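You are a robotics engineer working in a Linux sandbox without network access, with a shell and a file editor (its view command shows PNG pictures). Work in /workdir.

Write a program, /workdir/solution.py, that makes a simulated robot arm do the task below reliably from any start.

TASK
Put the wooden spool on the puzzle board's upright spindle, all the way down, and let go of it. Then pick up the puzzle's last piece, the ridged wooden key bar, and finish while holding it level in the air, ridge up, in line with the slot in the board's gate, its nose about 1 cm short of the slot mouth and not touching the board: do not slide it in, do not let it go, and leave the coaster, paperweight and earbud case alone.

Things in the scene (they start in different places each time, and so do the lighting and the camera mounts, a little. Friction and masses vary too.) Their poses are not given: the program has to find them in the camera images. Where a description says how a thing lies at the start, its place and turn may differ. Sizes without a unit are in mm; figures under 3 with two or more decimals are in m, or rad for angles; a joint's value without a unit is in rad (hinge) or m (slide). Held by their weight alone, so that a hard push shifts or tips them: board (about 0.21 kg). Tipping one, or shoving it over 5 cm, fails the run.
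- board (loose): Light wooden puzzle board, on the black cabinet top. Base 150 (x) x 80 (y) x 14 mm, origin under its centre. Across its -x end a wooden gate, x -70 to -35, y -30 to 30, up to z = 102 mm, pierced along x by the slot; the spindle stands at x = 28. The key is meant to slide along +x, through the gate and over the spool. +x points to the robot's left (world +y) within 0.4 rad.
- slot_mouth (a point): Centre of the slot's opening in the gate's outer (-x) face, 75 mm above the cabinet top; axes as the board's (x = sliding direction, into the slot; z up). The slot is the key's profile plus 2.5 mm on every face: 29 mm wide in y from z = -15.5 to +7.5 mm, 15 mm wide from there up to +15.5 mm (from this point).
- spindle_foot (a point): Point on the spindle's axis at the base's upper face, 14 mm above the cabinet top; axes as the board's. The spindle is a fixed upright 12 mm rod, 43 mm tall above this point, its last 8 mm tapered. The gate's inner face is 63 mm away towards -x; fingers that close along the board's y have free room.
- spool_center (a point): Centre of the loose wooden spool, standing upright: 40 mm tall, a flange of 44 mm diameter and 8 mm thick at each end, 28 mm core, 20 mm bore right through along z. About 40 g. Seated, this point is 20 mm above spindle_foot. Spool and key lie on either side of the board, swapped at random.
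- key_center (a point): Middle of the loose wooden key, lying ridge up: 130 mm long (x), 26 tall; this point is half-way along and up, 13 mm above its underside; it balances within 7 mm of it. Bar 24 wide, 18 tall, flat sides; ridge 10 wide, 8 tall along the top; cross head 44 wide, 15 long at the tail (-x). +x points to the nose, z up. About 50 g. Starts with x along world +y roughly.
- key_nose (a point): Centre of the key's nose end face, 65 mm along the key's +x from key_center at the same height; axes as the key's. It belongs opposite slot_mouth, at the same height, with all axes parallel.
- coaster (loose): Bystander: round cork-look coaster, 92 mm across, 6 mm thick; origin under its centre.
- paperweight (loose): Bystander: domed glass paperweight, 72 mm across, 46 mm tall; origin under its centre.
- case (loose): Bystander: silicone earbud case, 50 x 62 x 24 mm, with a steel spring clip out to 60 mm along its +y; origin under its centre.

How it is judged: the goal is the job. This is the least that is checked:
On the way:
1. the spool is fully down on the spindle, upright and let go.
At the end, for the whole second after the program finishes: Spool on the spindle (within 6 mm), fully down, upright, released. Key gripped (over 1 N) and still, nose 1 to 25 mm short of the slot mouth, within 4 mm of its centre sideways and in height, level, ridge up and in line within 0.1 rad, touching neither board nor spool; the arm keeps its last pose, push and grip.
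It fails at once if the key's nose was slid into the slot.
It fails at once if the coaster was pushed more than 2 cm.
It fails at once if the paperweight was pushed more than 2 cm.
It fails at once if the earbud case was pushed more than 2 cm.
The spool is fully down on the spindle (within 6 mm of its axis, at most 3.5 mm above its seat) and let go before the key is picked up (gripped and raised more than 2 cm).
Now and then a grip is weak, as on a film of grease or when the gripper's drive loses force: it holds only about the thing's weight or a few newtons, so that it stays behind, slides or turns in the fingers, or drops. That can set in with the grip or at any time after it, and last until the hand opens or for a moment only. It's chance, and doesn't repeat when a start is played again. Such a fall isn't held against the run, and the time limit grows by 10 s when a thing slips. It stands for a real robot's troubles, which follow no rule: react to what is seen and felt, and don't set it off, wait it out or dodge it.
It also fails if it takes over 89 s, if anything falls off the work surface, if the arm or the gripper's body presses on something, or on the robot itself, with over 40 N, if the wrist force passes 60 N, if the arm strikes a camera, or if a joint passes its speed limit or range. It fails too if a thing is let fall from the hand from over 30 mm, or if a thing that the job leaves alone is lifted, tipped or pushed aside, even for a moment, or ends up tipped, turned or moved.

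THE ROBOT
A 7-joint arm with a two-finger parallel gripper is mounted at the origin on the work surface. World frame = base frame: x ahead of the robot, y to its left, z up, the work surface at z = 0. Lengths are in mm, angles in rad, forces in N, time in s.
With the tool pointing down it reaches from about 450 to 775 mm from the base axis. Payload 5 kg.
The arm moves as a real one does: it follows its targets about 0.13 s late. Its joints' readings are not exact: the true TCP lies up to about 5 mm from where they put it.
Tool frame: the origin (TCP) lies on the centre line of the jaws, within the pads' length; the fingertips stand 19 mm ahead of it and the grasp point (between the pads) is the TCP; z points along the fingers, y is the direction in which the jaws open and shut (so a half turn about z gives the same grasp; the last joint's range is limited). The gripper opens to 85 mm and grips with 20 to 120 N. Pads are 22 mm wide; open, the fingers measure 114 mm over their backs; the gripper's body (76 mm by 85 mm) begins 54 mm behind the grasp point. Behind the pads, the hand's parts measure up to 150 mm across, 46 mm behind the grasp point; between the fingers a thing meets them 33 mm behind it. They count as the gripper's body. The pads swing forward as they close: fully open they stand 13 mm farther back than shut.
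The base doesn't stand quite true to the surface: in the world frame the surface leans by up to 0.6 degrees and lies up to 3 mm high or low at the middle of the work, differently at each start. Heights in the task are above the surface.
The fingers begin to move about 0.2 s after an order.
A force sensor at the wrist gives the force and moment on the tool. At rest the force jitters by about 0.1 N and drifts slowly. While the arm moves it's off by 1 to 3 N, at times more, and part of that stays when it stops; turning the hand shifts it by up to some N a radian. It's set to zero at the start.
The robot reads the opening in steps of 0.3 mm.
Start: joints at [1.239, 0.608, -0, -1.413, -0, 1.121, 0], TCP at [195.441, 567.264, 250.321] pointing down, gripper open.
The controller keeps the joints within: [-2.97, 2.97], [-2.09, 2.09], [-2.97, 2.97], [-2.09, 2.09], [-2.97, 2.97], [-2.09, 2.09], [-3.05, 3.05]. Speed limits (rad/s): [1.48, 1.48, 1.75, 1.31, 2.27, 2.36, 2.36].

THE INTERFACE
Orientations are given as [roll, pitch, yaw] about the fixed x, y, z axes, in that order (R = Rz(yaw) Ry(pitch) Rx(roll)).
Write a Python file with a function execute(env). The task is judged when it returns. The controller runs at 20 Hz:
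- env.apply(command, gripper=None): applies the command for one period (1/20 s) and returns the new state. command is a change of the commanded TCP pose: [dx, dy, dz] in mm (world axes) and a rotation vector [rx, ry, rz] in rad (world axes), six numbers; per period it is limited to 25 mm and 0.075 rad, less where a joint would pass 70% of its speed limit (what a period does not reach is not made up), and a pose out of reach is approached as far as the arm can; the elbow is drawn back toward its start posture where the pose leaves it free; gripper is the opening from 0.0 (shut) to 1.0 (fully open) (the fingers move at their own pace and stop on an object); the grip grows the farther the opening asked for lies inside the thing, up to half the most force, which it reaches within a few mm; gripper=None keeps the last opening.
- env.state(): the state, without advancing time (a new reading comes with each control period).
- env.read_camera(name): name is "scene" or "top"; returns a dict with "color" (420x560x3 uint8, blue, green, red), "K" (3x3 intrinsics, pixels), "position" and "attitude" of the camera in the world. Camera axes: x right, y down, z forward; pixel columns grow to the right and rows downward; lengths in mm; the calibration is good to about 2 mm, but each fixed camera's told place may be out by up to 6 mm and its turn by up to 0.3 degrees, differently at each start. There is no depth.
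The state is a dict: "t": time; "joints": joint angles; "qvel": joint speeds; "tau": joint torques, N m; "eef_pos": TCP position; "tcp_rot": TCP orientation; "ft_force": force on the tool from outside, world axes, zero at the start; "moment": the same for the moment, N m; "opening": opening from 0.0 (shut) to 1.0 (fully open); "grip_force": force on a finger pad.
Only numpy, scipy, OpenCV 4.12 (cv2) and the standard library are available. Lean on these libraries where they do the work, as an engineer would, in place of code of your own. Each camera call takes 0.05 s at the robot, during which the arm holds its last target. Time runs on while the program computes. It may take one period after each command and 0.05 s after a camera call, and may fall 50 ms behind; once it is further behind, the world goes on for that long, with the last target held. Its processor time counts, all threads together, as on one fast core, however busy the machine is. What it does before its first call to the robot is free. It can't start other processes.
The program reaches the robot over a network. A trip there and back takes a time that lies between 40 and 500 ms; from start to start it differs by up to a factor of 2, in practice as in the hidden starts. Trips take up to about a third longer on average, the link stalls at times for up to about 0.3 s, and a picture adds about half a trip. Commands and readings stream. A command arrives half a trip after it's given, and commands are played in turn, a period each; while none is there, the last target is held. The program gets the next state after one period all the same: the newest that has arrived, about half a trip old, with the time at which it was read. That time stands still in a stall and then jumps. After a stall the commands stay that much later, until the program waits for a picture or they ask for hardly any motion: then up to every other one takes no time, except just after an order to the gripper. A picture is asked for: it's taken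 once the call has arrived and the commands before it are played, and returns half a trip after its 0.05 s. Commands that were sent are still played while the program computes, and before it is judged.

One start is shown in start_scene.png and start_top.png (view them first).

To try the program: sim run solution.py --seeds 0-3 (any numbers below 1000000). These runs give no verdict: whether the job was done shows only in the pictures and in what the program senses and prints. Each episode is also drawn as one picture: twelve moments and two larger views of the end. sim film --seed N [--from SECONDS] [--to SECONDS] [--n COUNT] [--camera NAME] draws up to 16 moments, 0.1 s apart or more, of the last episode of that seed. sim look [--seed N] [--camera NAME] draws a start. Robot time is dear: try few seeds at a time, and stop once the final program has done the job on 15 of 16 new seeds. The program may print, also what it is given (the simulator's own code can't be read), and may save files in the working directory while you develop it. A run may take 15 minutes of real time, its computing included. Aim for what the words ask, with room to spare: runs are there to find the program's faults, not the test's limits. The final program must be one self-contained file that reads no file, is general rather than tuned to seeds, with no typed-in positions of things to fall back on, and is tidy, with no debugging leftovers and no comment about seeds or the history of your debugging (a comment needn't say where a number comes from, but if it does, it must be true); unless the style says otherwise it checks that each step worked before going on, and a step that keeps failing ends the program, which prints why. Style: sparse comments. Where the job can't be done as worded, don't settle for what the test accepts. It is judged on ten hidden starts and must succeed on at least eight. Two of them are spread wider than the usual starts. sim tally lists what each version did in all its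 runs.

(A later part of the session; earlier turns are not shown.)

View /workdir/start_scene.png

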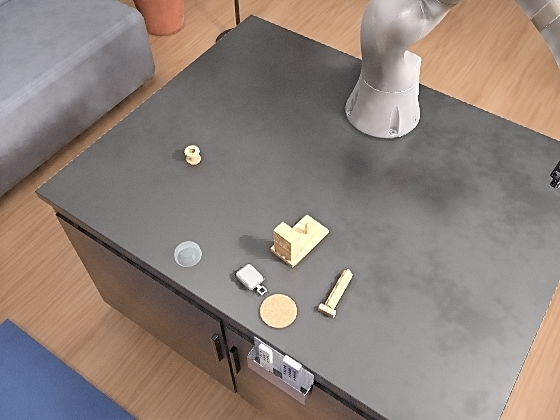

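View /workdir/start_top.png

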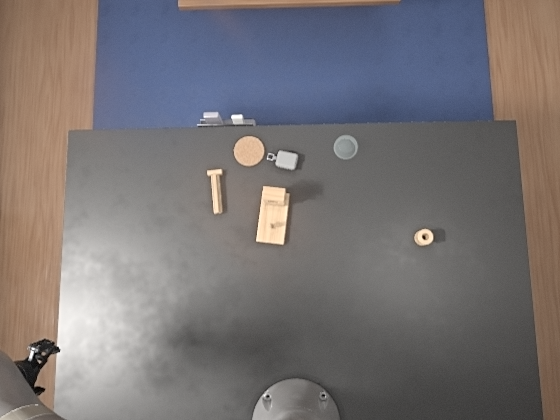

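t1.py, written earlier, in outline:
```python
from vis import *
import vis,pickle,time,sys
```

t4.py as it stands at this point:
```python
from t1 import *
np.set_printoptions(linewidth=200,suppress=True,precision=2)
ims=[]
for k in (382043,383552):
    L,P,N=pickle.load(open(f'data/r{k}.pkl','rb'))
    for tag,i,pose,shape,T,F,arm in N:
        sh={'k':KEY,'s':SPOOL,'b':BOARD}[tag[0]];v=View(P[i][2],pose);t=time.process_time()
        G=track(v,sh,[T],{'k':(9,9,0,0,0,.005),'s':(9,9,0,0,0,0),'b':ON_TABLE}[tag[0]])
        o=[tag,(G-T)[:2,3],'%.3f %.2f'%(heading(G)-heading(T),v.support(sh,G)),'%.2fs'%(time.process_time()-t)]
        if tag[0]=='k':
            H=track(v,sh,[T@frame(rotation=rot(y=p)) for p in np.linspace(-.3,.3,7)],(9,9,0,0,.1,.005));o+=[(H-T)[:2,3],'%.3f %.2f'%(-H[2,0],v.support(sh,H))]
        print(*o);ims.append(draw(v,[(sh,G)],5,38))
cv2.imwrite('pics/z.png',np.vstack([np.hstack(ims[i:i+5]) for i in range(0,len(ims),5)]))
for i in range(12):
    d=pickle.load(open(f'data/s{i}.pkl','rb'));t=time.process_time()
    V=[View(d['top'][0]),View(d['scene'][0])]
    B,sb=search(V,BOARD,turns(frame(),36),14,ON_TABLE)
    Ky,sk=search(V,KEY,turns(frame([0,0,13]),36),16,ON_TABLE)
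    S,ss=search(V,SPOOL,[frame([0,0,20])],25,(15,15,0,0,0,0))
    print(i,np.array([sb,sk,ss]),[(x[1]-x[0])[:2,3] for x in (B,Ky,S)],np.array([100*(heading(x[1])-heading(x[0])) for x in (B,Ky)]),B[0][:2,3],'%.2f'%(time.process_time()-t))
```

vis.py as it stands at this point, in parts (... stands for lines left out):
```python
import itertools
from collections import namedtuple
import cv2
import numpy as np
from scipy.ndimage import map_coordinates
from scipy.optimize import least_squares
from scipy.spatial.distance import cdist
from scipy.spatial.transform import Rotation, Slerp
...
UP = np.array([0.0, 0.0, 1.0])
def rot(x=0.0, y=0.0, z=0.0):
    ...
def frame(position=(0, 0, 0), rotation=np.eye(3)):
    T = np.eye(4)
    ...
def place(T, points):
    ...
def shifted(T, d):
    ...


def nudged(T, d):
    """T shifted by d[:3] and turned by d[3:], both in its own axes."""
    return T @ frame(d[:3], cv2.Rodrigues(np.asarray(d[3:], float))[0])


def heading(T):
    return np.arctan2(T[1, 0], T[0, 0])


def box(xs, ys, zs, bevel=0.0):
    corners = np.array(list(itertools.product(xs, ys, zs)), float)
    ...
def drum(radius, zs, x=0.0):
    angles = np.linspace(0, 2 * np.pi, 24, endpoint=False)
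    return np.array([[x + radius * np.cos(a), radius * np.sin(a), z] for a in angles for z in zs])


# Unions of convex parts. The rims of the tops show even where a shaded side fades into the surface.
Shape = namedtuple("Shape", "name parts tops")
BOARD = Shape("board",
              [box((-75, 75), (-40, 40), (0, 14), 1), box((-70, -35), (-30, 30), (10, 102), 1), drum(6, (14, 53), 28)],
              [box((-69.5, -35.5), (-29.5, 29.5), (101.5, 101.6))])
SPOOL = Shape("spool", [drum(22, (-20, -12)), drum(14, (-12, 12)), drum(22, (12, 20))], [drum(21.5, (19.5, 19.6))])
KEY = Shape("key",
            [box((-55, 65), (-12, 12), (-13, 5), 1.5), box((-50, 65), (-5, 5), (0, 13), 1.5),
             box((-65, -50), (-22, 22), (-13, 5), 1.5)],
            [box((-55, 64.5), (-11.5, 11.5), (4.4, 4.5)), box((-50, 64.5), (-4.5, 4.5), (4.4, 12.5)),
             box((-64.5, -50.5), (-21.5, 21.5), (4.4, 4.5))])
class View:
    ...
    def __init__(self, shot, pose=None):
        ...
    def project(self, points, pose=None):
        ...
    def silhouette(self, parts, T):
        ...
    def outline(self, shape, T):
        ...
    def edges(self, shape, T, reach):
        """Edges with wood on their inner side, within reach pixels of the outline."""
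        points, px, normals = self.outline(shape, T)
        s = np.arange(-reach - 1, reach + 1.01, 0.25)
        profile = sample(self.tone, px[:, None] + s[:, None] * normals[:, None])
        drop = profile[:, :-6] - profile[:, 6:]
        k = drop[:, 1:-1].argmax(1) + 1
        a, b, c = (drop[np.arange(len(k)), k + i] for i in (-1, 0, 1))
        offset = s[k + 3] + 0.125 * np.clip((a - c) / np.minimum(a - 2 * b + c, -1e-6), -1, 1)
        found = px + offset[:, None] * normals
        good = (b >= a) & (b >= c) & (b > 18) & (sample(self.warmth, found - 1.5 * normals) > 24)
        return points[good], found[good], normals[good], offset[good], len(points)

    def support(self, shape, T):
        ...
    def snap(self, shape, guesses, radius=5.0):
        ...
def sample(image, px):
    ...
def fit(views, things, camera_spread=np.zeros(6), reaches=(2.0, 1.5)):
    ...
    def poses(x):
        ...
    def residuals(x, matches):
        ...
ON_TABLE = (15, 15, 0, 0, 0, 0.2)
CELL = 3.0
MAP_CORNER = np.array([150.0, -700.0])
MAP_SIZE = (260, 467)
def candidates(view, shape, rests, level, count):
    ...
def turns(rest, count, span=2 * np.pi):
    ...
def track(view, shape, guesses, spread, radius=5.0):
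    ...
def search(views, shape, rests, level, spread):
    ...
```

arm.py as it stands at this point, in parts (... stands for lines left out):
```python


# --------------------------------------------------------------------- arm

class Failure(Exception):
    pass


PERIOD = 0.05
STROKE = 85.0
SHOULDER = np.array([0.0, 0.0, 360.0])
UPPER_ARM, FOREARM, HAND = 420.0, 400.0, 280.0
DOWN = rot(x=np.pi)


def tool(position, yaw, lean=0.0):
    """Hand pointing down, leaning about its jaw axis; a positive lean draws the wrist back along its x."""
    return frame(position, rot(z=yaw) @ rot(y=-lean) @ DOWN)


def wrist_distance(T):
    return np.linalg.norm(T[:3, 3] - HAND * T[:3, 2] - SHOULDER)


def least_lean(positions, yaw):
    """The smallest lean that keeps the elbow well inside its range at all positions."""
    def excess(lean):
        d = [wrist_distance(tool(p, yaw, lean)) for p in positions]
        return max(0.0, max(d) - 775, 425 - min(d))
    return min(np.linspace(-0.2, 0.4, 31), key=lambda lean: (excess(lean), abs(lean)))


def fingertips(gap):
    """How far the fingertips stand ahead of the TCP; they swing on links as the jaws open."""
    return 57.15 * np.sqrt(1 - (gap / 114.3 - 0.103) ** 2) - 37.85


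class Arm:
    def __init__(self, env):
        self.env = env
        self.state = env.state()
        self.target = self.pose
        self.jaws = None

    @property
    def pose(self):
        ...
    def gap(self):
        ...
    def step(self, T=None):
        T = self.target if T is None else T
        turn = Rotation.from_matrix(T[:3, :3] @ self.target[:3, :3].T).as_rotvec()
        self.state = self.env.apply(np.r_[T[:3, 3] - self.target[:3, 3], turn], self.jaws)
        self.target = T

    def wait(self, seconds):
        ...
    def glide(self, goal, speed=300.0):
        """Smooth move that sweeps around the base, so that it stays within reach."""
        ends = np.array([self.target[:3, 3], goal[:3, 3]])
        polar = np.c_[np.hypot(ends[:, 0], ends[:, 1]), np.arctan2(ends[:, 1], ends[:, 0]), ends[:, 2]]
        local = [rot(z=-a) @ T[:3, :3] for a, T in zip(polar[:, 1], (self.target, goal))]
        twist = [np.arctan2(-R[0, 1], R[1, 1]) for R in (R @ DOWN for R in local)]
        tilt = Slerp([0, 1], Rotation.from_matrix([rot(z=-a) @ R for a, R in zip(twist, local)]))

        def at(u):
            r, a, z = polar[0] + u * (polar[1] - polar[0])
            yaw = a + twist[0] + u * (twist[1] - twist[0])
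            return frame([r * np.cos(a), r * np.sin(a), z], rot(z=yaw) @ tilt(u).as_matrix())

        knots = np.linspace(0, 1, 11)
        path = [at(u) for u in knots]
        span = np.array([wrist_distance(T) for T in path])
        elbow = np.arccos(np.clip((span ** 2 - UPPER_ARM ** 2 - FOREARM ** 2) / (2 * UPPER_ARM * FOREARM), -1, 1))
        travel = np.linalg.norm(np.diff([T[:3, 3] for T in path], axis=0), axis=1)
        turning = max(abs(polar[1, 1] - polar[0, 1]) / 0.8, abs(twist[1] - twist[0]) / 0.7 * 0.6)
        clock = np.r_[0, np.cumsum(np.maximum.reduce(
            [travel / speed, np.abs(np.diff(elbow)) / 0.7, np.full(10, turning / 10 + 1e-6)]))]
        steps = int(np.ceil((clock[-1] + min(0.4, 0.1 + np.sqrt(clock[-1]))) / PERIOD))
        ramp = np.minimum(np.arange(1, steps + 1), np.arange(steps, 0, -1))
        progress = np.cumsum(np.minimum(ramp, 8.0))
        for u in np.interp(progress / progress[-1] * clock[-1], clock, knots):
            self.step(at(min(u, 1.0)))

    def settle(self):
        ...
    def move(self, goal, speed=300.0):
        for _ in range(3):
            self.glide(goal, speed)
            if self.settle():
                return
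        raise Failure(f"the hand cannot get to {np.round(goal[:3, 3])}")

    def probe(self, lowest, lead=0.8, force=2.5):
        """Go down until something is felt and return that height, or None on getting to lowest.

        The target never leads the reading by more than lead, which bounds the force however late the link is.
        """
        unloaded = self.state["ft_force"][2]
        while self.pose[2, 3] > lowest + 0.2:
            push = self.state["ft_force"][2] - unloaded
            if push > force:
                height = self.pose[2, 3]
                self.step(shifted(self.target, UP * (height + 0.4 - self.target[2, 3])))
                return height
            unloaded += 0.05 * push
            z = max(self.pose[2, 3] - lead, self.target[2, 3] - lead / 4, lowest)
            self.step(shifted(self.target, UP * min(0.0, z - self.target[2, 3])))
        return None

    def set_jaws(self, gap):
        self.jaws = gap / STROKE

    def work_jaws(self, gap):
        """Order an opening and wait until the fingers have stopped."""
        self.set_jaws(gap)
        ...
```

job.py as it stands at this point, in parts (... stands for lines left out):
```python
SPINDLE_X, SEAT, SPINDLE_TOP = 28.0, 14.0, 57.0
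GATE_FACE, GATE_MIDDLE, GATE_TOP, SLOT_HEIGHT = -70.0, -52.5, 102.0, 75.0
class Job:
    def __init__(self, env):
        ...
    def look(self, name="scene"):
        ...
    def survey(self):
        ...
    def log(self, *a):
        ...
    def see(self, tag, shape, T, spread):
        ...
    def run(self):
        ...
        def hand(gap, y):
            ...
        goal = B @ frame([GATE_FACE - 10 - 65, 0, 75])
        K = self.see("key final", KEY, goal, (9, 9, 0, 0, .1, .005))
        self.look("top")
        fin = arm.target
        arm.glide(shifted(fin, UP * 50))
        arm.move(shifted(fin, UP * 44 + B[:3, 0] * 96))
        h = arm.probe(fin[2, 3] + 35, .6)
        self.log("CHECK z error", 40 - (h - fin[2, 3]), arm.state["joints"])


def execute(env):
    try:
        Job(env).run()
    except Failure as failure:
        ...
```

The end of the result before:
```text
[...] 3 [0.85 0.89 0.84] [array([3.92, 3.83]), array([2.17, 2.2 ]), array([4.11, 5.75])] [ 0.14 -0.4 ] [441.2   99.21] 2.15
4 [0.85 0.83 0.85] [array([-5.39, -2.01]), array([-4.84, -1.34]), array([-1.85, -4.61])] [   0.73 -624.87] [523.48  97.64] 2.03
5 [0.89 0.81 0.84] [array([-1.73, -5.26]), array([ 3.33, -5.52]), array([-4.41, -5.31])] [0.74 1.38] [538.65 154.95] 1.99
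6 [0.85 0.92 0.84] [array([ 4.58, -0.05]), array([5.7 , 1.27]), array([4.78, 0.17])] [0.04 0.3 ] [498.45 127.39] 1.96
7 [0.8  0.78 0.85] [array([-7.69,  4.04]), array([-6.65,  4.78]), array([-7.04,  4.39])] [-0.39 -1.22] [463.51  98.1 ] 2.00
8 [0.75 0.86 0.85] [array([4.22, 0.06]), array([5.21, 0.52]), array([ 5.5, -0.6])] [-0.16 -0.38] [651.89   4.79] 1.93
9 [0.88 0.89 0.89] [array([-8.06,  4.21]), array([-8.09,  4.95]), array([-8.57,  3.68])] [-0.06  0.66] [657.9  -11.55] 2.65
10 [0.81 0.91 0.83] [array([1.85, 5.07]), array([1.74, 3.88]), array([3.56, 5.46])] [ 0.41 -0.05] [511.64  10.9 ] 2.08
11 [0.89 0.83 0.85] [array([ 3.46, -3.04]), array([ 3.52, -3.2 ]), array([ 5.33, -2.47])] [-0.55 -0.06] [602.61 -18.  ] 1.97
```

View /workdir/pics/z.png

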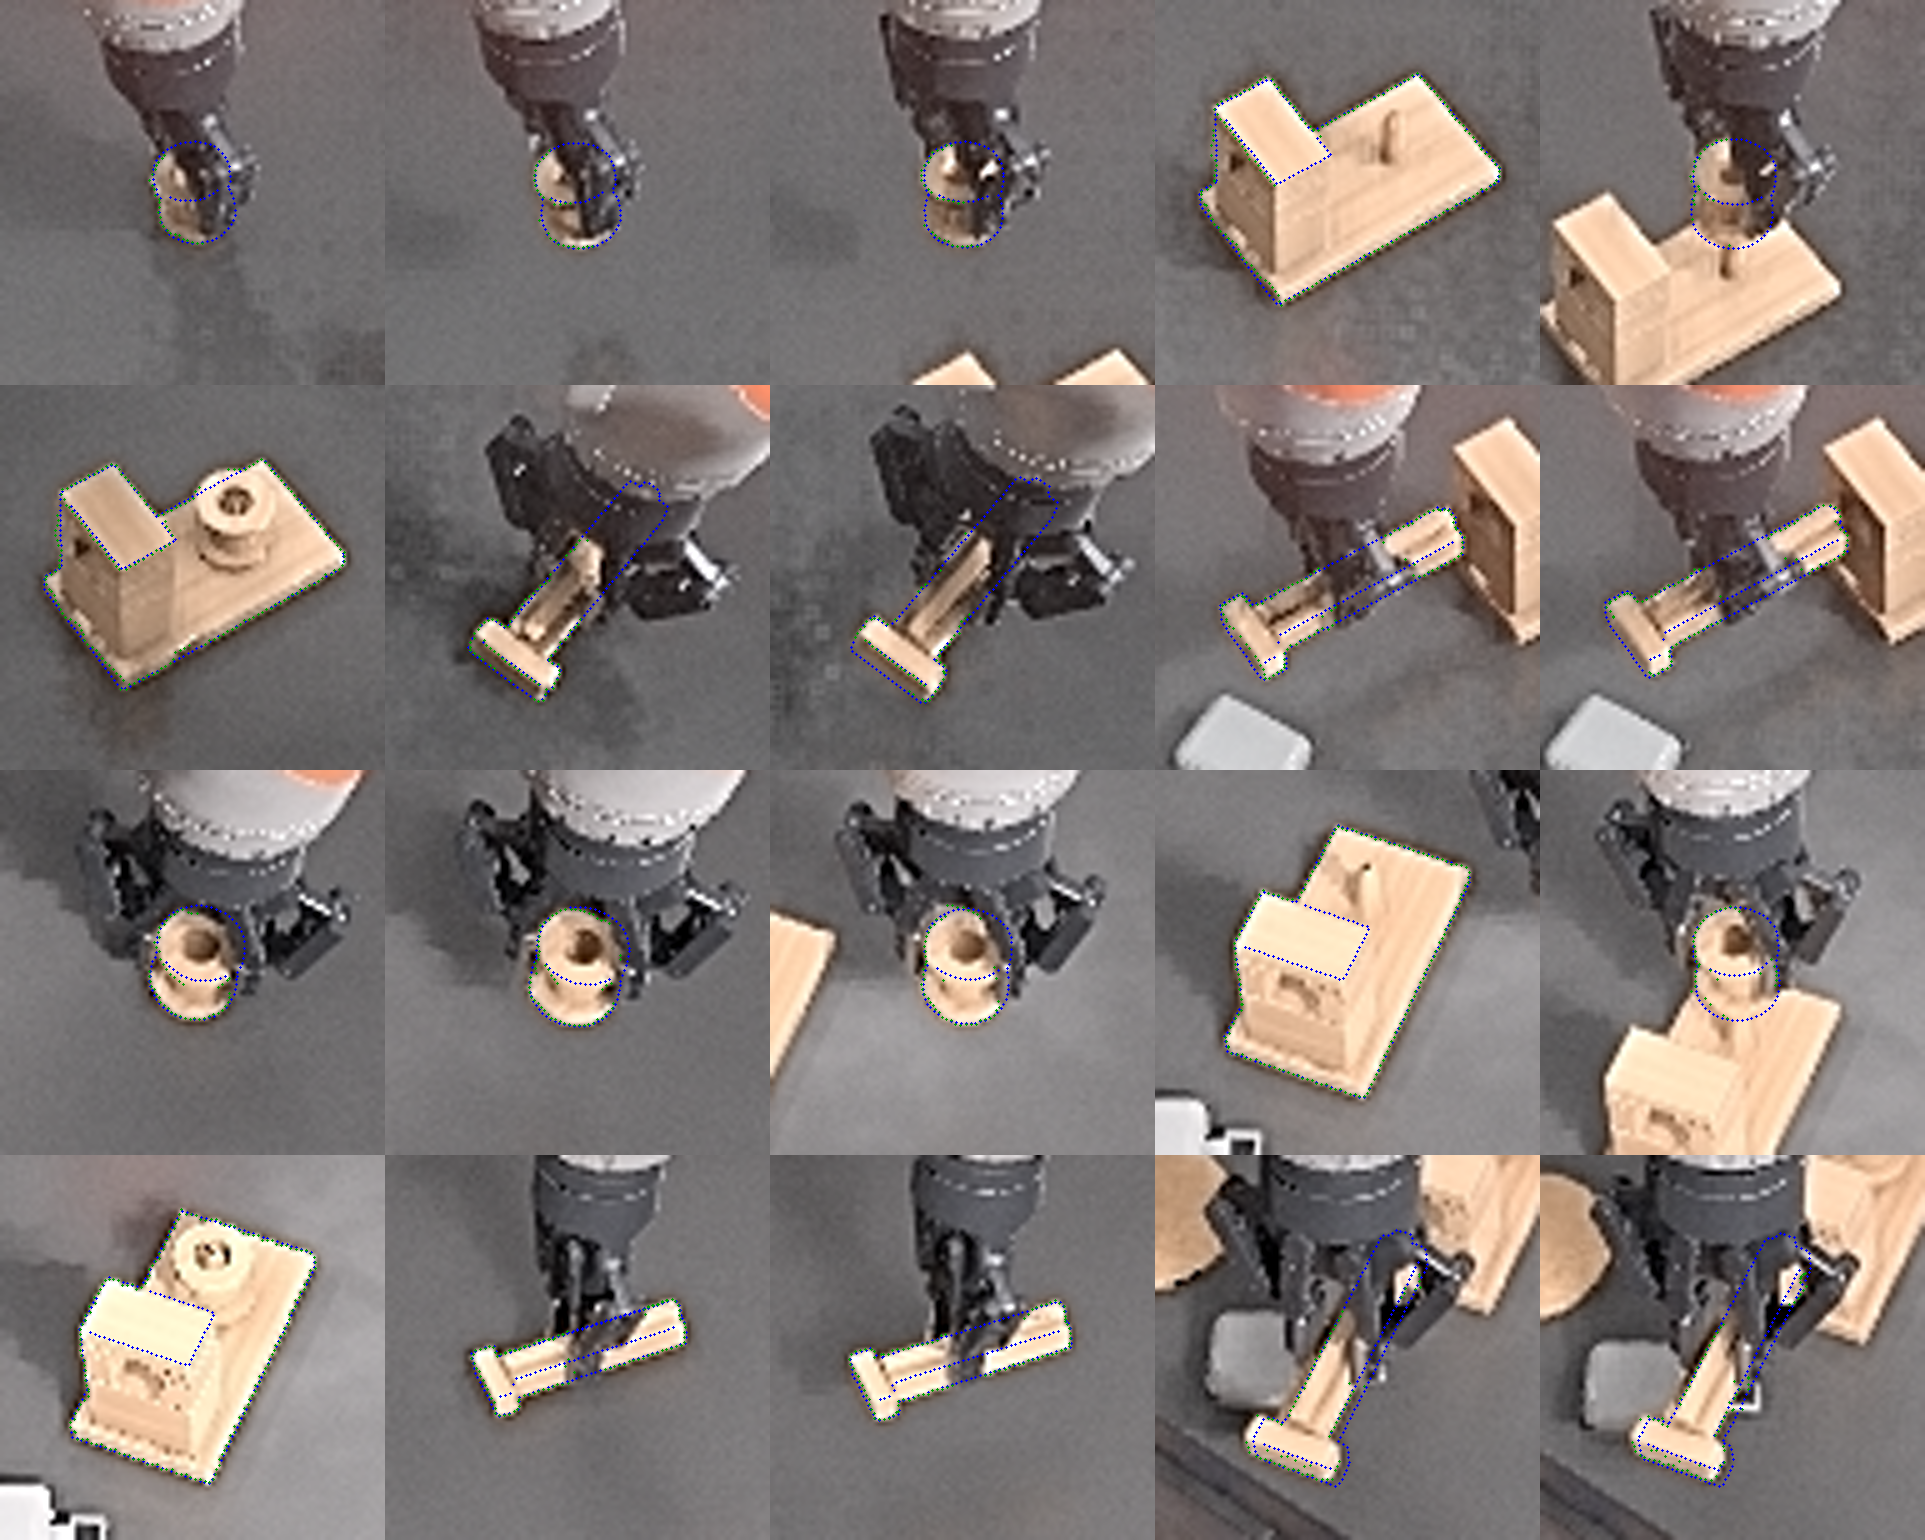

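```bash
cd /workdir; cat > t5.py <<'E'
from t1 import *
L,P,N=pickle.load(open(f'data/r383552.pkl','rb'))
tag,i,pose,shape,T,F,arm=N[-1];v=View(P[i][2],pose)
ims=[]
c=v.project(T[None,:3,3])[0].astype(int)
ims.append(cv2.resize(cv2.getRectSubPix(v.color,(65,65),(float(c[0]),float(c[1]))),None,fx=9,fy=9,interpolation=cv2.INTER_CUBIC))
for sp,ps in (((9,9,0,0,0,.005),[0]),((9,9,0,0,.1,.005),[.2]),((9,9,0,0,0,.1),[0]),((9,9,0,.1,0,.005),[0]),((9,9,0,.1,.1,.1),[.1])):
    H=fit([v],[(KEY,track(v,KEY,[T@frame(rotation=rot(y=p)) for p in ps],sp),sp)])[0]
    print((H-T)[:3,3],Rotation.from_matrix(T[:3,:3].T@H[:3,:3]).as_rotvec(),v.support(KEY,H));ims.append(draw(v,[(KEY,H)],9,32))
cv2.imwrite('pics/z.png',np.vstack([np.hstack(ims[:3]),np.hstack(ims[3:])]))
E
python3 t5.py
```

View /workdir/pics/z.png

```text
[-3.77477672  0.56915224  0.        ] [ 0.          0.         -0.00572226] 0.33678756476683935
[-0.37890361  0.12032109 -0.32644531] [-1.08202454e-05  1.77720113e-01 -1.34890644e-04] 0.3812154696132597
[-3.69994695  0.22174761  0.        ] [ 0.          0.         -0.06184499] 0.359375
[-3.64156683e+00 -2.67636158e+00  2.23295670e-03] [-1.57165238e-02 -2.46618897e-05 -1.29361872e-02] 0.328125
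[-0.51884263  0.79291858 -0.01573292] [ 0.20923384  0.1510021  -0.02606518] 0.4897959183673469
```

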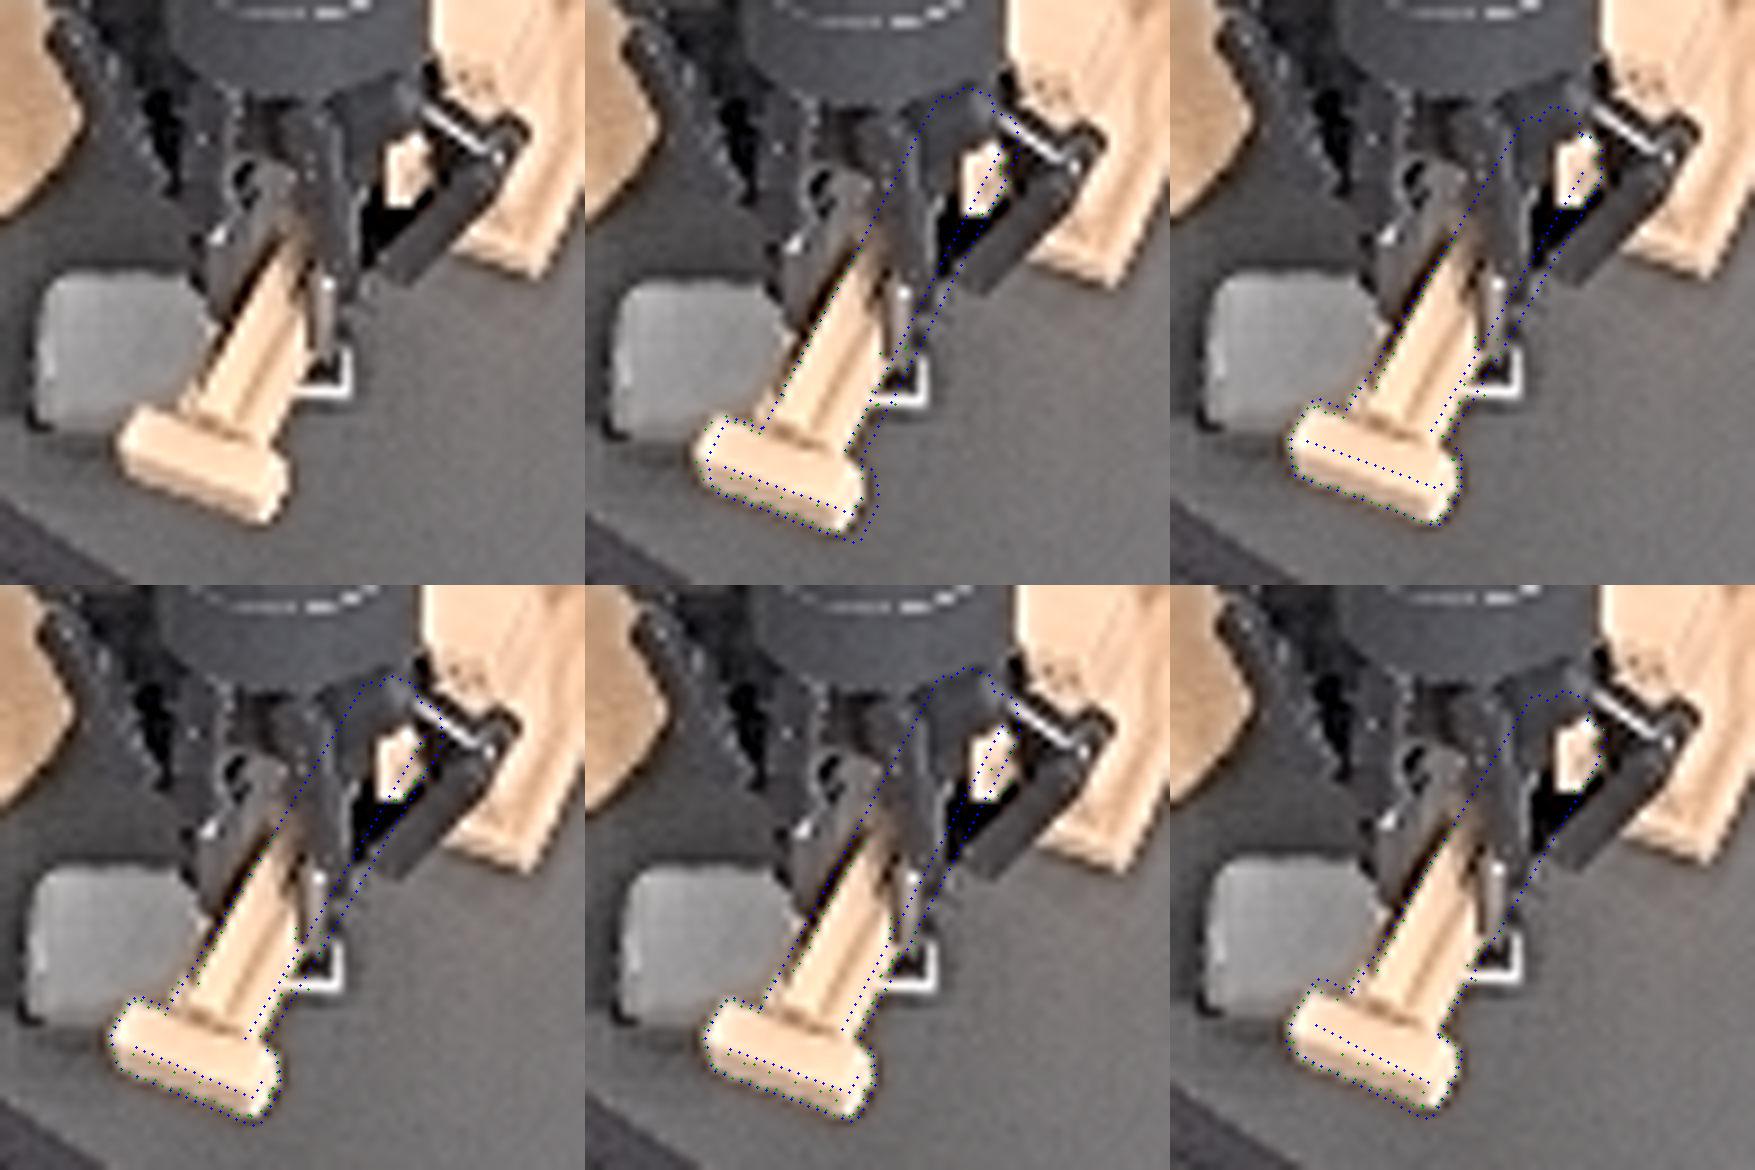

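```bash
cd /workdir; python3 - <<'E'
s=open('vis.py').read()
s=s.replace('''            [box((-55, 64.5), (-11.5, 11.5), (4.4, 4.5)), box((-50, 64.5), (-4.5, 4.5), (4.4, 12.5)),
             box((-64.5, -50.5), (-21.5, 21.5), (4.4, 4.5))])''','''            [box((-49.5, 64.5), (-4.5, 4.5), (12.4, 12.5)), box((-64.5, -50.5), (-21.5, 21.5), (4.4, 4.5))])''')
s=s.replace("> 1.8\n","> 1.2\n")
s=s.replace('''        k = drop[:, 1:-1].argmax(1) + 1
''','''        peak = (drop[:, 1:-1] >= np.maximum(drop[:, :-2], drop[:, 2:])) * np.minimum(drop[:, 1:-1], 60)
        k = (peak * np.exp(-0.5 * s[4:-4] ** 2)).argmax(1) + 1
''')
open('vis.py','w').write(s)
s=open('arm.py').read()
a=s.index("    def probe(");b=s.index("    def set_jaws")
s=s[:a]+'''    def probe(self, lowest, lead=lambda z: 0.9, force=3.0):
        """Go down until something is felt and return that height, or None on getting to lowest.

        The target stays within lead(height) of the reading, which bounds the force however late the link is.
        """
        unloaded = self.state["ft_force"][2]
        deadline = self.state["t"] + 30
        while (height := self.pose[2, 3]) > lowest + 0.2:
            push = self.state["ft_force"][2] - unloaded
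            if push > force:
                self.step(at_height(self.target, height + 0.3))
                return height
            if self.state["t"] > deadline:
                raise Failure("the hand does not go down")
            unloaded += 0.02 * push
            z = max(height - lead(height), self.target[2, 3] - lead(height) / 4, lowest)
            self.step(at_height(self.target, min(z, self.target[2, 3])))
        return None

'''+s[b:]
s=s.replace('''def wrist_distance''','''def at_height(T, z):
    return shifted(T, UP * (z - T[2, 3]))


def wrist_distance''')
s=s.replace("425 - min(d)","420 - min(d)")
s=s.replace('''def fingertips(gap):
    """How far the fingertips stand ahead of the TCP; they swing on links as the jaws open."""
    return 57.15 * np.sqrt(1 - (gap / 114.3 - 0.103) ** 2) - 37.85
''','''def fingertips(gap, lean):
    """How far the pads reach below the TCP; they swing back on their links as the jaws open."""
    ahead = 57.15 * np.sqrt(1 - (gap / 114.3 - 0.103) ** 2) - 37.85
    return ahead * np.cos(lean) + 11 * abs(np.sin(lean))
''')
s=s.replace("        self.jaws = None\n","        self.jaws = None\n        self.weakest = 0.0\n")
s=s.replace("        self.target = T\n","        self.target = T\n        self.weakest = min(self.weakest, self.state[\"grip_force\"])\n")
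s=s.replace('''class Failure(Exception):
    pass
''','''class Failure(Exception):
    """Ends the program."""


class Retry(Exception):
    """The thing has to be picked up anew."""
''')
s=s.replace("abs(twist[1] - twist[0]) / 0.7 * 0.6","abs(twist[1] - twist[0]) / 1.0")
open('arm.py','w').write(s)
s=open('vis.py').read()
s=s.replace("def heading(T):","def wrap(angle):\n    return (angle + np.pi) % (2 * np.pi) - np.pi\n\n\ndef heading(T):")
open('vis.py','w').write(s)
E
cat > job.py <<'E'


# --------------------------------------------------------------------- job

SPINDLE_X, SEAT, SPINDLE_TOP = 28.0, 14.0, 57.0
GATE_FACE, GATE_MIDDLE, GATE_TOP, SLOT_HEIGHT = -70.0, -52.5, 102.0, 75.0
SPOOL_WIDTH, SPOOL_HEIGHT, SPOOL_GRIP_HEIGHT = 44.0, 40.0, 33.0
KEY_WIDTH, KEY_NOSE, KEY_MIDDLE, KEY_GRIP_X = 24.0, 65.0, 13.0, -3.0
NOSE_GAP = 10.0
CARRY = 72.0
FIRM = 35.0
HEIGHT_DOUBT = 10.0
ATTEMPTS = 4

UPRIGHT = (15, 15, 0, 0, 0, 0)
RESTS = {"board": (turns(frame(), 36), 14, ON_TABLE),
         "spool": ([frame([0, 0, SPOOL_HEIGHT / 2])], 25, UPRIGHT),
         "key": (turns(frame([0, 0, KEY_MIDDLE]), 36), 16, ON_TABLE)}


class Job:
    """Poses of things are in the cameras' frame, with the surface at z = 0.

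    That frame is some mm off the arm's, so held things are placed by what is seen and heights by what is felt.
    """

    def __init__(self, env):
        self.env = env
        self.arm = Arm(env)
        self.home = self.arm.target
        self.cameras = {}
        self.poses = {}
        self.pick = None
        self.gate_floor = None

    @property
    def board(self):
        return self.poses["board"]

    def log(self, *a):  #DEV
        print("%.1f" % self.arm.state["t"], *[x if isinstance(x, str) or x is None else np.round(x, 2) for x in a])  #DEV

    def run(self):
        self.survey()
        self.attempt(SPOOL, self.seat_spool)
        self.attempt(KEY, self.present_key)

    def attempt(self, shape, step):
        for left in reversed(range(ATTEMPTS)):
            try:
                return step()
            except Retry as reason:
                print(f"{self.arm.state['t']:.1f} s: {reason}")
                self.put_back()
                if not left:
                    raise Failure(f"gave up on the {shape.name} after {ATTEMPTS} tries: {reason}")
                self.find_again(shape)

    def look(self, name="scene"):
        return View(self.env.read_camera(name), self.cameras.get(name))

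    def survey(self):
        """Find the three pieces, and correct the cameras' poses so that both agree on them."""
        views = [self.look("top"), self.look("scene")]
        found = {}
        for shape in BOARD, SPOOL, KEY:
            found[shape.name], support = search(views, shape, *RESTS[shape.name])
            self.log("found", shape.name, support, found[shape.name][0][:2, 3], heading(found[shape.name][0]))
            if support < 0.5:
                raise Failure(f"cannot find the {shape.name}")
        apart = np.mean([(side - top)[:3, 3] for top, side in found.values()], axis=0)
        views[0].pose, views[1].pose = shifted(views[0].pose, apart / 2), shifted(views[1].pose, -apart / 2)
        things = [(s, shifted(found[s.name][0], apart / 2), RESTS[s.name][2]) for s in (BOARD, SPOOL, KEY)]
        self.poses = dict(zip(found, fit(views, things, (3, 3, 3, 0.003, 0.003, 0.003), (3.0, 2.0, 1.5))))
        self.cameras = {"top": views[0].pose, "scene": views[1].pose}

    def find_again(self, shape):
        arm = self.arm
        arm.move(at_height(arm.target, 220))
        view = self.look()
        fits, support = search([view], shape, *RESTS[shape.name])
        self.log("again", support, fits[0][:2, 3], heading(fits[0]))
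        if support < 0.65:
            arm.move(self.home, 450)
            view = self.look()
            fits, support = search([self.look("top"), view], shape, *RESTS[shape.name])
            self.log("again from home", support, fits[0][:2, 3], heading(fits[0]))
        if support < 0.6:
            raise Failure(f"the {shape.name} is not to be seen right side up on the surface")
        self.poses[shape.name] = fits[0]
        self.check_board(view)

    def check_board(self, view):
        T = track(view, BOARD, [self.board], ON_TABLE)
        moved = np.abs(place(T, BOARD.parts[0]) - place(self.board, BOARD.parts[0])).max()
        self.log("board", moved, view.support(BOARD, T))
        if moved > 1.5 and view.support(BOARD, T) > max(0.45, view.support(BOARD, self.board) + 0.03):
            self.poses["board"] = T

    def beside_board(self, x, y, thing, inner):
        """A place on the thing's side of the board, no nearer to the base than inner."""
        side = np.sign(place(np.linalg.inv(self.board), thing[:3, 3])[1]) or 1.0
        p = place(self.board, [x, side * y, 0])
        return p * max(1.0, inner / np.linalg.norm(p))

    def bearing(self, position):
        d = self.cameras["scene"][:3, 3] - position
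        return np.arctan2(d[1], d[0])

    def grip(self, shape, width):
        arm = self.arm
        self.pick = arm.target
        for _ in range(3):
            arm.work_jaws(0)
            arm.wait(0.15)
            arm.weakest = arm.state["grip_force"]
            self.log("grip", arm.gap, arm.weakest, arm.state["ft_force"])
            if abs(arm.gap - width) < 4.5 and arm.weakest > FIRM:
                return
            arm.work_jaws(width + 16)
        raise Retry(f"no firm grip on the {shape.name}")

    @property
    def holding(self):
        return self.arm.jaws == 0 and self.arm.gap > 4

    def see_held(self, shape, width, expected, tolerance, view=None):
        """Where the held thing is, given its height; it has slipped if that is far from where it should be."""
        view = view or self.look()
        T = track(view, shape, [expected], UPRIGHT)
        off = np.linalg.norm((T - expected)[:2, 3])
        self.log("seen", shape.name, (T - expected)[:2, 3], view.support(shape, T), self.arm.weakest)
        self.env.note(shape.name, view, shape, expected, T, self.arm.pose)  #DEV
        self.arm.step()
        if abs(self.arm.gap - width) > 4.5:
            raise Retry(f"the {shape.name} slipped out of the grip")
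        if off > tolerance or view.support(shape, T) < 0.2:
            raise Retry(f"the {shape.name} moved in the grip")
        return T

    def put_back(self):
        """Set whatever is still in the hand down where it was picked up, and open."""
        arm = self.arm
        arm.wait(0.2)
        rest = self.pick[2, 3]
        if self.holding and arm.target[2, 3] > rest + 1:
            if np.linalg.norm((arm.target - self.pick)[:2, 3]) > 1:
                arm.glide(at_height(arm.target, rest + GATE_TOP + 25))
                arm.glide(at_height(self.pick, rest + GATE_TOP + 25))
            arm.move(at_height(self.pick, rest + 60))
            if self.holding:
                arm.probe(rest + 2, lambda z: np.clip(z - rest - 24, 1.5, 10), force=8)
        arm.work_jaws(70)

    def seat_spool(self):
        arm, spool = self.arm, self.poses["spool"]
        spindle = place(self.board, [SPINDLE_X, 0, SEAT + SPOOL_GRIP_HEIGHT])
        yaw = heading(self.board) + np.pi
        yaw += np.clip(wrap(self.bearing(spindle) - yaw), -0.25, 0.25)  # keeps the near finger out of the picture
        lean = least_lean([spindle, spool[:3, 3]], yaw)
        grasp = at_height(tool(spool[:3, 3], yaw, lean), SPOOL_GRIP_HEIGHT)
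        arm.set_jaws(74)
        arm.glide(at_height(grasp, 150), 450)
        arm.move(grasp, 220)
        self.grip(SPOOL, SPOOL_WIDTH)
        held = self.see_held(SPOOL, SPOOL_WIDTH, spool, 15)

        shift = self.beside_board(SPINDLE_X, 130, spool, 430) - held[:3, 3]
        shift[2] = CARRY
        arm.glide(shifted(grasp, UP * CARRY), 150)
        arm.move(shifted(grasp, shift), 250)
        view = self.look()
        held = self.see_held(SPOOL, SPOOL_WIDTH, shifted(held, shift), 7, view)
        self.check_board(view)
        shift = place(self.board, [SPINDLE_X, 0, 0]) - held[:3, 3]
        arm.glide(shifted(arm.target, shift * [1, 1, 0]), 180)

        seated = SPOOL_GRIP_HEIGHT + SEAT
        tip = SPOOL_GRIP_HEIGHT + SPINDLE_TOP
        arm.move(at_height(arm.target, tip + 7))
        if self.holding:
            stop = arm.probe(seated - 7, lambda z: np.interp(z, [seated + 8, seated + 11, tip - 13, tip - 11],
                                                             [1.1, 2.0, 2.0, 1.1]), force=5)
            self.log("seat", None if stop is None else stop - seated, arm.gap, arm.weakest)
            if stop is not None and stop > seated + 28:
                raise Retry("the spool does not go onto the spindle")
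        arm.work_jaws(62)
        self.check_seated(lean)

    def check_seated(self, lean):
        """Feel the spool's top either side of the spindle, then the gate's, which also gives the slot's height."""
        arm, gap = self.arm, 27.0
        top = SEAT + SPOOL_HEIGHT + fingertips(gap, lean)
        arm.move(at_height(arm.target, top + HEIGHT_DOUBT))
        arm.work_jaws(gap)
        felt = arm.probe(top - HEIGHT_DOUBT)
        if felt is None:
            raise Retry("the spool is not on the spindle")
        floor = felt - top
        gate = place(self.board, [GATE_MIDDLE, 0, GATE_TOP + 19])
        yaw = heading(self.board) + np.pi
        lean = least_lean([gate], yaw)
        top = GATE_TOP + fingertips(gap, lean)
        arm.glide(at_height(arm.target, top + floor + 12))
        arm.glide(at_height(tool(gate, yaw, lean), top + floor + 12))
        arm.move(at_height(arm.target, top + floor + 3))
        felt = arm.probe(top + floor - 3.2)
        if felt is None:
            raise Failure("the spool stands too high on the spindle")
        self.gate_floor = felt - top
        self.log("floor at spool, gate", floor, self.gate_floor)

    def pick_key(self, lean):
        """Feel for the surface beside the key, grip it, and return the TCP's height above its underside."""
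        arm, key, gap = self.arm, self.poses["key"], 55.0
        reach = fingertips(gap, lean)
        start = at_height(tool(place(key, [KEY_GRIP_X, 0, 0]), heading(key) + np.pi, lean), self.gate_floor + reach + 7)
        arm.glide(at_height(arm.target, max(arm.target[2, 3], 150)))
        arm.set_jaws(gap)
        arm.glide(at_height(start, 150), 450)
        arm.move(start, 220)
        felt = arm.probe(self.gate_floor + reach - 9)
        if felt is None:
            raise Failure("cannot feel the surface beside the key")
        self.log("key floor", felt - reach, lean)
        height = fingertips(KEY_WIDTH, lean) + 2
        arm.move(at_height(start, felt - reach + height))
        self.grip(KEY, KEY_WIDTH)
        return height

    def see_key(self, offset, tolerance, view=None):
        """Offset is the grip point's place in the picture's frame less the TCP's; returns it as seen now."""
        arm = self.arm
        held = frame(arm.target[:3, 3] + offset, rot(z=heading(arm.target) + np.pi)) @ frame([-KEY_GRIP_X, 0, 0])
        seen = self.see_held(KEY, KEY_WIDTH, held, tolerance, view)
        if arm.weakest < FIRM:
            raise Retry("the grip on the key went weak")
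        return offset + (seen - held)[:3, 3], seen

    def present_key(self):
        arm, key = self.arm, self.poses["key"]
        yaw = heading(self.board) + np.pi
        grip_x = GATE_FACE - KEY_NOSE + KEY_GRIP_X
        lean = least_lean(place(self.board, [[grip_x - 20, y, SLOT_HEIGHT + 8] for y in (-40, 40)]), yaw)
        height = self.pick_key(lean)
        offset, _ = self.see_key(UP * (KEY_MIDDLE - arm.target[2, 3]), 15)
        offset[2] = KEY_MIDDLE - height - self.gate_floor
        level = SLOT_HEIGHT - offset[2]

        def over(position, yaw=yaw):
            return at_height(tool(position - offset, yaw, lean), level)

        via = self.beside_board(-30, 160, key, 435 + HAND * np.sin(lean))
        askew = wrap(yaw - self.bearing(via))
        broadside = yaw if abs(askew) > 0.95 else self.bearing(via) + np.copysign(1.1, askew)
        arm.glide(at_height(arm.target, level), 150)
        arm.move(over(via, broadside), 250)
        view = self.look()
        offset, seen = self.see_key(offset, 10, view)
        pitched = [seen @ frame(rotation=rot(y=a)) for a in np.linspace(-0.2, 0.2, 5)]
        pitch = -track(view, KEY, pitched, (15, 15, 0, 0, 0.2, 0), 2.0)[2, 0]
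        self.log("pitch", 100 * pitch)
        if abs(pitch) > 0.035:
            raise Retry("the key turned in the grip")
        self.check_board(view)
        if broadside != yaw:
            arm.move(tool(arm.target[:3, 3], yaw, lean))
            offset, _ = self.see_key(offset, 10)

        arm.glide(over(self.beside_board(grip_x - 18, 85, key, 0)), 220)
        arm.move(over(place(self.board, [grip_x - 18, 0, 0])), 150)
        offset, _ = self.see_key(offset, 5)
        arm.move(over(place(self.board, [grip_x - NOSE_GAP, 0, 0])))
        offset, seen = self.see_key(offset, 3)
        self.log("FINAL nose", place(np.linalg.inv(self.board) @ seen, [65, 0, 0]) - [-70, 0, 75])
        fin = arm.target  #DEV
        arm.glide(shifted(fin, UP * 50))  #DEV
        arm.move(shifted(fin, UP * 43.5 + self.board[:3, 0] * 96))  #DEV
        h = arm.probe(fin[2, 3] + 35)  #DEV
        self.log("CHECK z error", 40 - (h - fin[2, 3]))  #DEV


def execute(env):
    try:
        Job(env).run()
    except Failure as failure:
        print("Stopped:", failure)
E
OMP_NUM_THREADS=1 python3 t4.py | cut -c1-150; cat vis.py arm.py job.py tail.py > dev.py; sim run dev.py --seeds 3,5,8,11
```

```text
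spool gripped [-0.96 -2.97] 0.000 0.33 0.02s
spool lifted [0.99 2.01] 0.000 0.38 0.01s
spool via [ 0.92 -0.3 ] 0.000 0.44 0.01s
board [ 0.34 -0.14] -0.007 0.84 0.02s
spool over [ 3.78 -0.53] 0.000 0.28 0.01s
board after [ 0.53 -0.22] 0.001 0.85 0.02s
key gripped [ 0.16 -3.25] -0.001 0.52 0.02s [-1.64 -3.11] -0.051 0.51
key lifted [ 0.93 -0.33] -0.000 0.47 0.02s [ 0.14 -0.39] -0.017 0.47
key standoff [-2.   -2.55] -0.001 0.59 0.02s [-2.   -2.55] -0.000 0.59
key final [ 1.3  -0.43] -0.003 0.55 0.02s [ 1.52 -0.47] 0.011 0.55
spool gripped [ 0.19 -1.8 ] 0.000 0.51 0.02s
spool lifted [1.79 0.44] 0.000 0.58 0.01s
spool via [-0.76  0.6 ] 0.000 0.55 0.01s
board [ 0.02 -0.04] 0.000 0.78 0.02s
spool over [1.09 1.58] 0.000 0.39 0.01s
board after [0.31 0.16] 0.002 0.76 0.02s
key gripped [ 0.75 -0.04] -0.001 0.57 0.02s [ 0.72 -0.07] -0.002 0.58
key lifted [0.84 0.44] -0.002 0.59 0.02s [0.85 0.44] 0.003 0.59
key standoff [ 2.88 -0.16] -0.002 0.45 0.02s [ 1.89 -0.76] -0.055 0.45
key final [-2.76 -3.96] -0.001 0.42 0.04s [-4.47 -5.32] -0.065 0.41
0 [0.83 0.76 0.84] [array([-18.25,  -2.37]), array([-19.59,  -2.74]), array([-16.27,  -2.03])] [-0.05  0.48] [534.8   46.24] 2.77
1 [0.82 0.58 0.85] [array([ 8.54, -6.93]), array([ 7.65, -9.11]), array([ 9.19, -5.24])] [0.12 1.3 ] [574.86 205.15] 2.97
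2 [0.85 0.73 0.83] [array([-6.96,  8.15]), array([-7.53,  4.7 ]), array([-4.46, 10.97])] [-0.54  0.15] [621.12  16.15] 2.57
3 [0.86 0.68 0.81] [array([3.93, 3.83]), array([1.97, 2.28]), array([4.22, 5.87])] [ 0.14 -0.21] [441.19  99.21] 2.06
4 [0.84 0.81 0.84] [array([-5.3 , -2.06]), array([-4.63, -0.98]), array([-1.78, -4.48])] [0.74 1.76] [523.48  97.63] 2.05
5 [0.89 0.75 0.85] [array([-1.76, -5.22]), array([ 3.85, -5.73]), array([-4.32, -5.23])] [0.82 1.42] [538.67 154.92] 1.99
6 [0.87 0.75 0.84] [array([ 4.64, -0.05]), array([5.65, 1.55]), array([4.81, 0.16])] [ 0.09 -0.26] [498.45 127.39] 2.68
7 [0.82 0.74 0.83] [array([-7.47,  4.02]), array([-6.34,  3.79]), array([-6.85,  4.47])] [-0.56  0.58] [463.48  98.04] 1.97
8 [0.75 0.77 0.81] [array([4.35, 0.07]), array([5.13, 0.41]), array([ 5.56, -0.47])] [-0.34 -0.05] [651.87   4.8 ] 2.41
9 [0.87 0.77 0.87] [array([-8.05,  4.21]), array([-7.5 ,  4.37]), array([-8.53,  3.74])] [-0.06  0.53] [657.88 -11.55] 2.21
10 [0.81 0.71 0.84] [array([1.92, 5.11]), array([1.65, 3.99]), array([3.64, 5.51])] [0.62 0.13] [511.68  10.84] 2.73
11 [0.88 0.72 0.84] [array([ 3.51, -3.07]), array([ 3.75, -3.32]), array([ 5.37, -2.49])] [-0.57 -0.16] [602.61 -17.98] 2.64
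seed 3: ran (56.64 s, 1.82 s of it while the program computed)
  peaks (forces smoothed over 0.04 s; joint_speed as a share of its limit): {'wrist_N': 39.45, 'joint_speed': 0.49}
  printed:
    0.0 found board 0.86 [441.19  99.21] -3.08
    0.0 found spool 0.81 [ 485.68 -274.66] 0.0
    0.0 found key 0.69 [514.77 377.11] -3.12
    7.4 grip 40.79 58.99 [-1.81  0.21 11.22]
    7.4 seen spool [ 2.2  -2.47] 0.74 58.99
    10.6 seen spool [ 1.31 -0.73] 0.77 58.99
    10.9 board 0.36 0.76
    25.6 seat 0.09 40.79 58.99
    35.6 floor at spool, gate -1.94 -0.6
    41.0 key floor 1.1 0.0
    42.7 grip 22.47 59.98 [-0.09 -0.23  5.48]
    42.7 seen key [ 0.56 -7.6 ] 0.57 59.98
    45.5 seen key [-0.22 -0.58] 0.57 59.08
    45.8 pitch 0.75
    45.8 board 0.56 0.76
    47.5 seen key [0.14 1.27] 0.51 59.04
    50.4 seen key [-0.8   1.01] 0.46 59.04
    51.4 seen key [ 0.02 -0.13] 0.45 59.04
    51.8 FINAL nose [-10.02   0.13   0.  ]
    55.2 CHECK z error -0.35
    log 375681
seed 5: ran (58.78 s, 3.23 s of it while the program computed)
  peaks (forces smoothed over 0.04 s; joint_speed as a share of its limit): {'wrist_N': 31.15, 'joint_speed': 0.49}
  printed:
    0.0 found board 0.89 [538.66 154.93] 2.96
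    0.0 found spool 0.85 [467.45 283.94] 0.0
    0.0 found key 0.74 [ 534.85 -301.19] 2.64
    7.6 grip 41.39 59.12 [-0.47 -1.53 10.53]
    7.6 seen spool [ 1.66 -7.95] 0.69 59.12
    10.1 seen spool [0.98 0.77] 0.66 59.12
    10.4 board 0.14 0.79
    25.2 seat -0.68 41.39 59.12
    33.9 floor at spool, gate 2.81 3.01
    42.9 key floor -0.8 0.0
    44.6 grip 22.47 59.44 [ 0.66 -0.64  6.61]
    44.6 seen key [-3.48 -7.3 ] 0.61 59.44
    47.9 seen key [ 1.13 -0.74] 0.51 58.77
    48.2 pitch 0.13
    48.2 board 0.43 0.81
    49.4 seen key [0.18 0.35] 0.43 58.77
    52.2 seen key [ 1.8  -0.16] 0.34 58.77
    53.4 seen key [-0.01 -0.07] 0.35 58.77
    53.7 FINAL nose [-10.01   0.07  -0.  ]
    57.3 CHECK z error -0.43
    log 374507
seed 8: ran (52.81 s, 1.0 s of it while the program computed)
  peaks (forces smoothed over 0.04 s; joint_speed as a share of its limit): {'wrist_N': 23.26, 'joint_speed': 0.51}
  printed:
    0.0 found board 0.74 [651.9    4.79] -2.91
    0.0 found spool 0.8 [508.05 200.6 ] 0.0
    0.0 found key 0.77 [ 472.12 -235.6 ] 2.79
    5.5 grip 41.39 59.19 [-1.32  0.24 10.12]
    5.5 seen spool [ 4.31 -5.09] 0.72 59.19
    8.0 seen spool [-1.08  0.31] 0.75 59.19
    8.2 board 0.34 0.65
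    20.8 seat 0.47 41.09 59.19
    29.9 floor at spool, gate 2.21 2.39
    37.5 key floor 1.75 0.16
    39.3 grip 22.47 59.05 [-1.22  2.65  9.71]
    39.3 seen key [-1.03 -4.11] 0.51 59.05
    42.4 seen key [ 1.35 -0.59] 0.41 58.75
    42.7 pitch 0.28
    42.7 board 0.5 0.75
    43.9 seen key [ 1.29 -0.18] 0.28 58.74
    46.7 seen key [ 1.19 -0.02] 0.39 58.74
    47.7 seen key [ 0.19 -0.31] 0.46 58.74
    47.9 FINAL nose [-10.11   0.34   0.  ]
    51.4 CHECK z error 0.39
    log 400827
seed 11: ran (79.53 s, 5.12 s of it while the program computed)
  peaks (forces smoothed over 0.04 s; joint_speed as a share of its limit): {'wrist_N': 29.15, 'joint_speed': 0.49}
  printed:
    0.0 found board 0.88 [602.6  -17.98] 2.77
    0.0 found spool 0.85 [367.25 446.17] 0.0
    0.0 found key 0.72 [ 464.42 -236.18] 2.91
    7.7 grip 41.09 58.37 [-2.4  -2.67 16.66]
    7.7 seen spool [ 1.25 -5.51] 0.67 58.37
    11.5 seen spool [-3.07  3.67] 0.49 58.37
    11.8 board 0.66 0.7
    24.2 seat 2.94 41.09 58.37
    33.0 floor at spool, gate -0.13 0.66
    38.9 key floor -0.19 0.0
    40.6 grip 22.47 59.08 [-1.73  0.94 10.5 ]
    40.6 seen key [ 0.39 -2.75] 0.54 59.08
    43.0 seen key [2.24 2.66] 0.42 5.42
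    43.3 s: the grip on the key went weak
    53.0 again 0.18 [673.54 678.31] 0.0
    56.9 again from home 0.71 [ 466.41 -238.24] 2.91
    56.9 board 0.45 0.81
    66.2 key floor -0.19 0.0
    68.0 grip 22.47 59.07 [-1.5   0.99 11.37]
    68.0 seen key [ 0.44 -2.73] 0.55 59.07
    70.5 seen key [ 0.12 -1.09] 0.55 58.75
    70.8 pitch -0.32
    70.8 board 0.2 0.83
    73.4 seen key [-0.11  0.64] 0.58 58.75
    74.4 seen key [-0.12  0.2 ] 0.55 58.75
    74.7 FINAL nose [-9.82 -0.14  0.  ]
    78.1 CHECK z error -0.26
    log 366132
seed 3 drawn, picture: /workdir/pics/film_21_3.png
seed 5 drawn, picture: /workdir/pics/film_21_5.png
seed 8 drawn, picture: /workdir/pics/film_21_8.png
seed 11 drawn, picture: /workdir/pics/film_21_11.png
4 run
```

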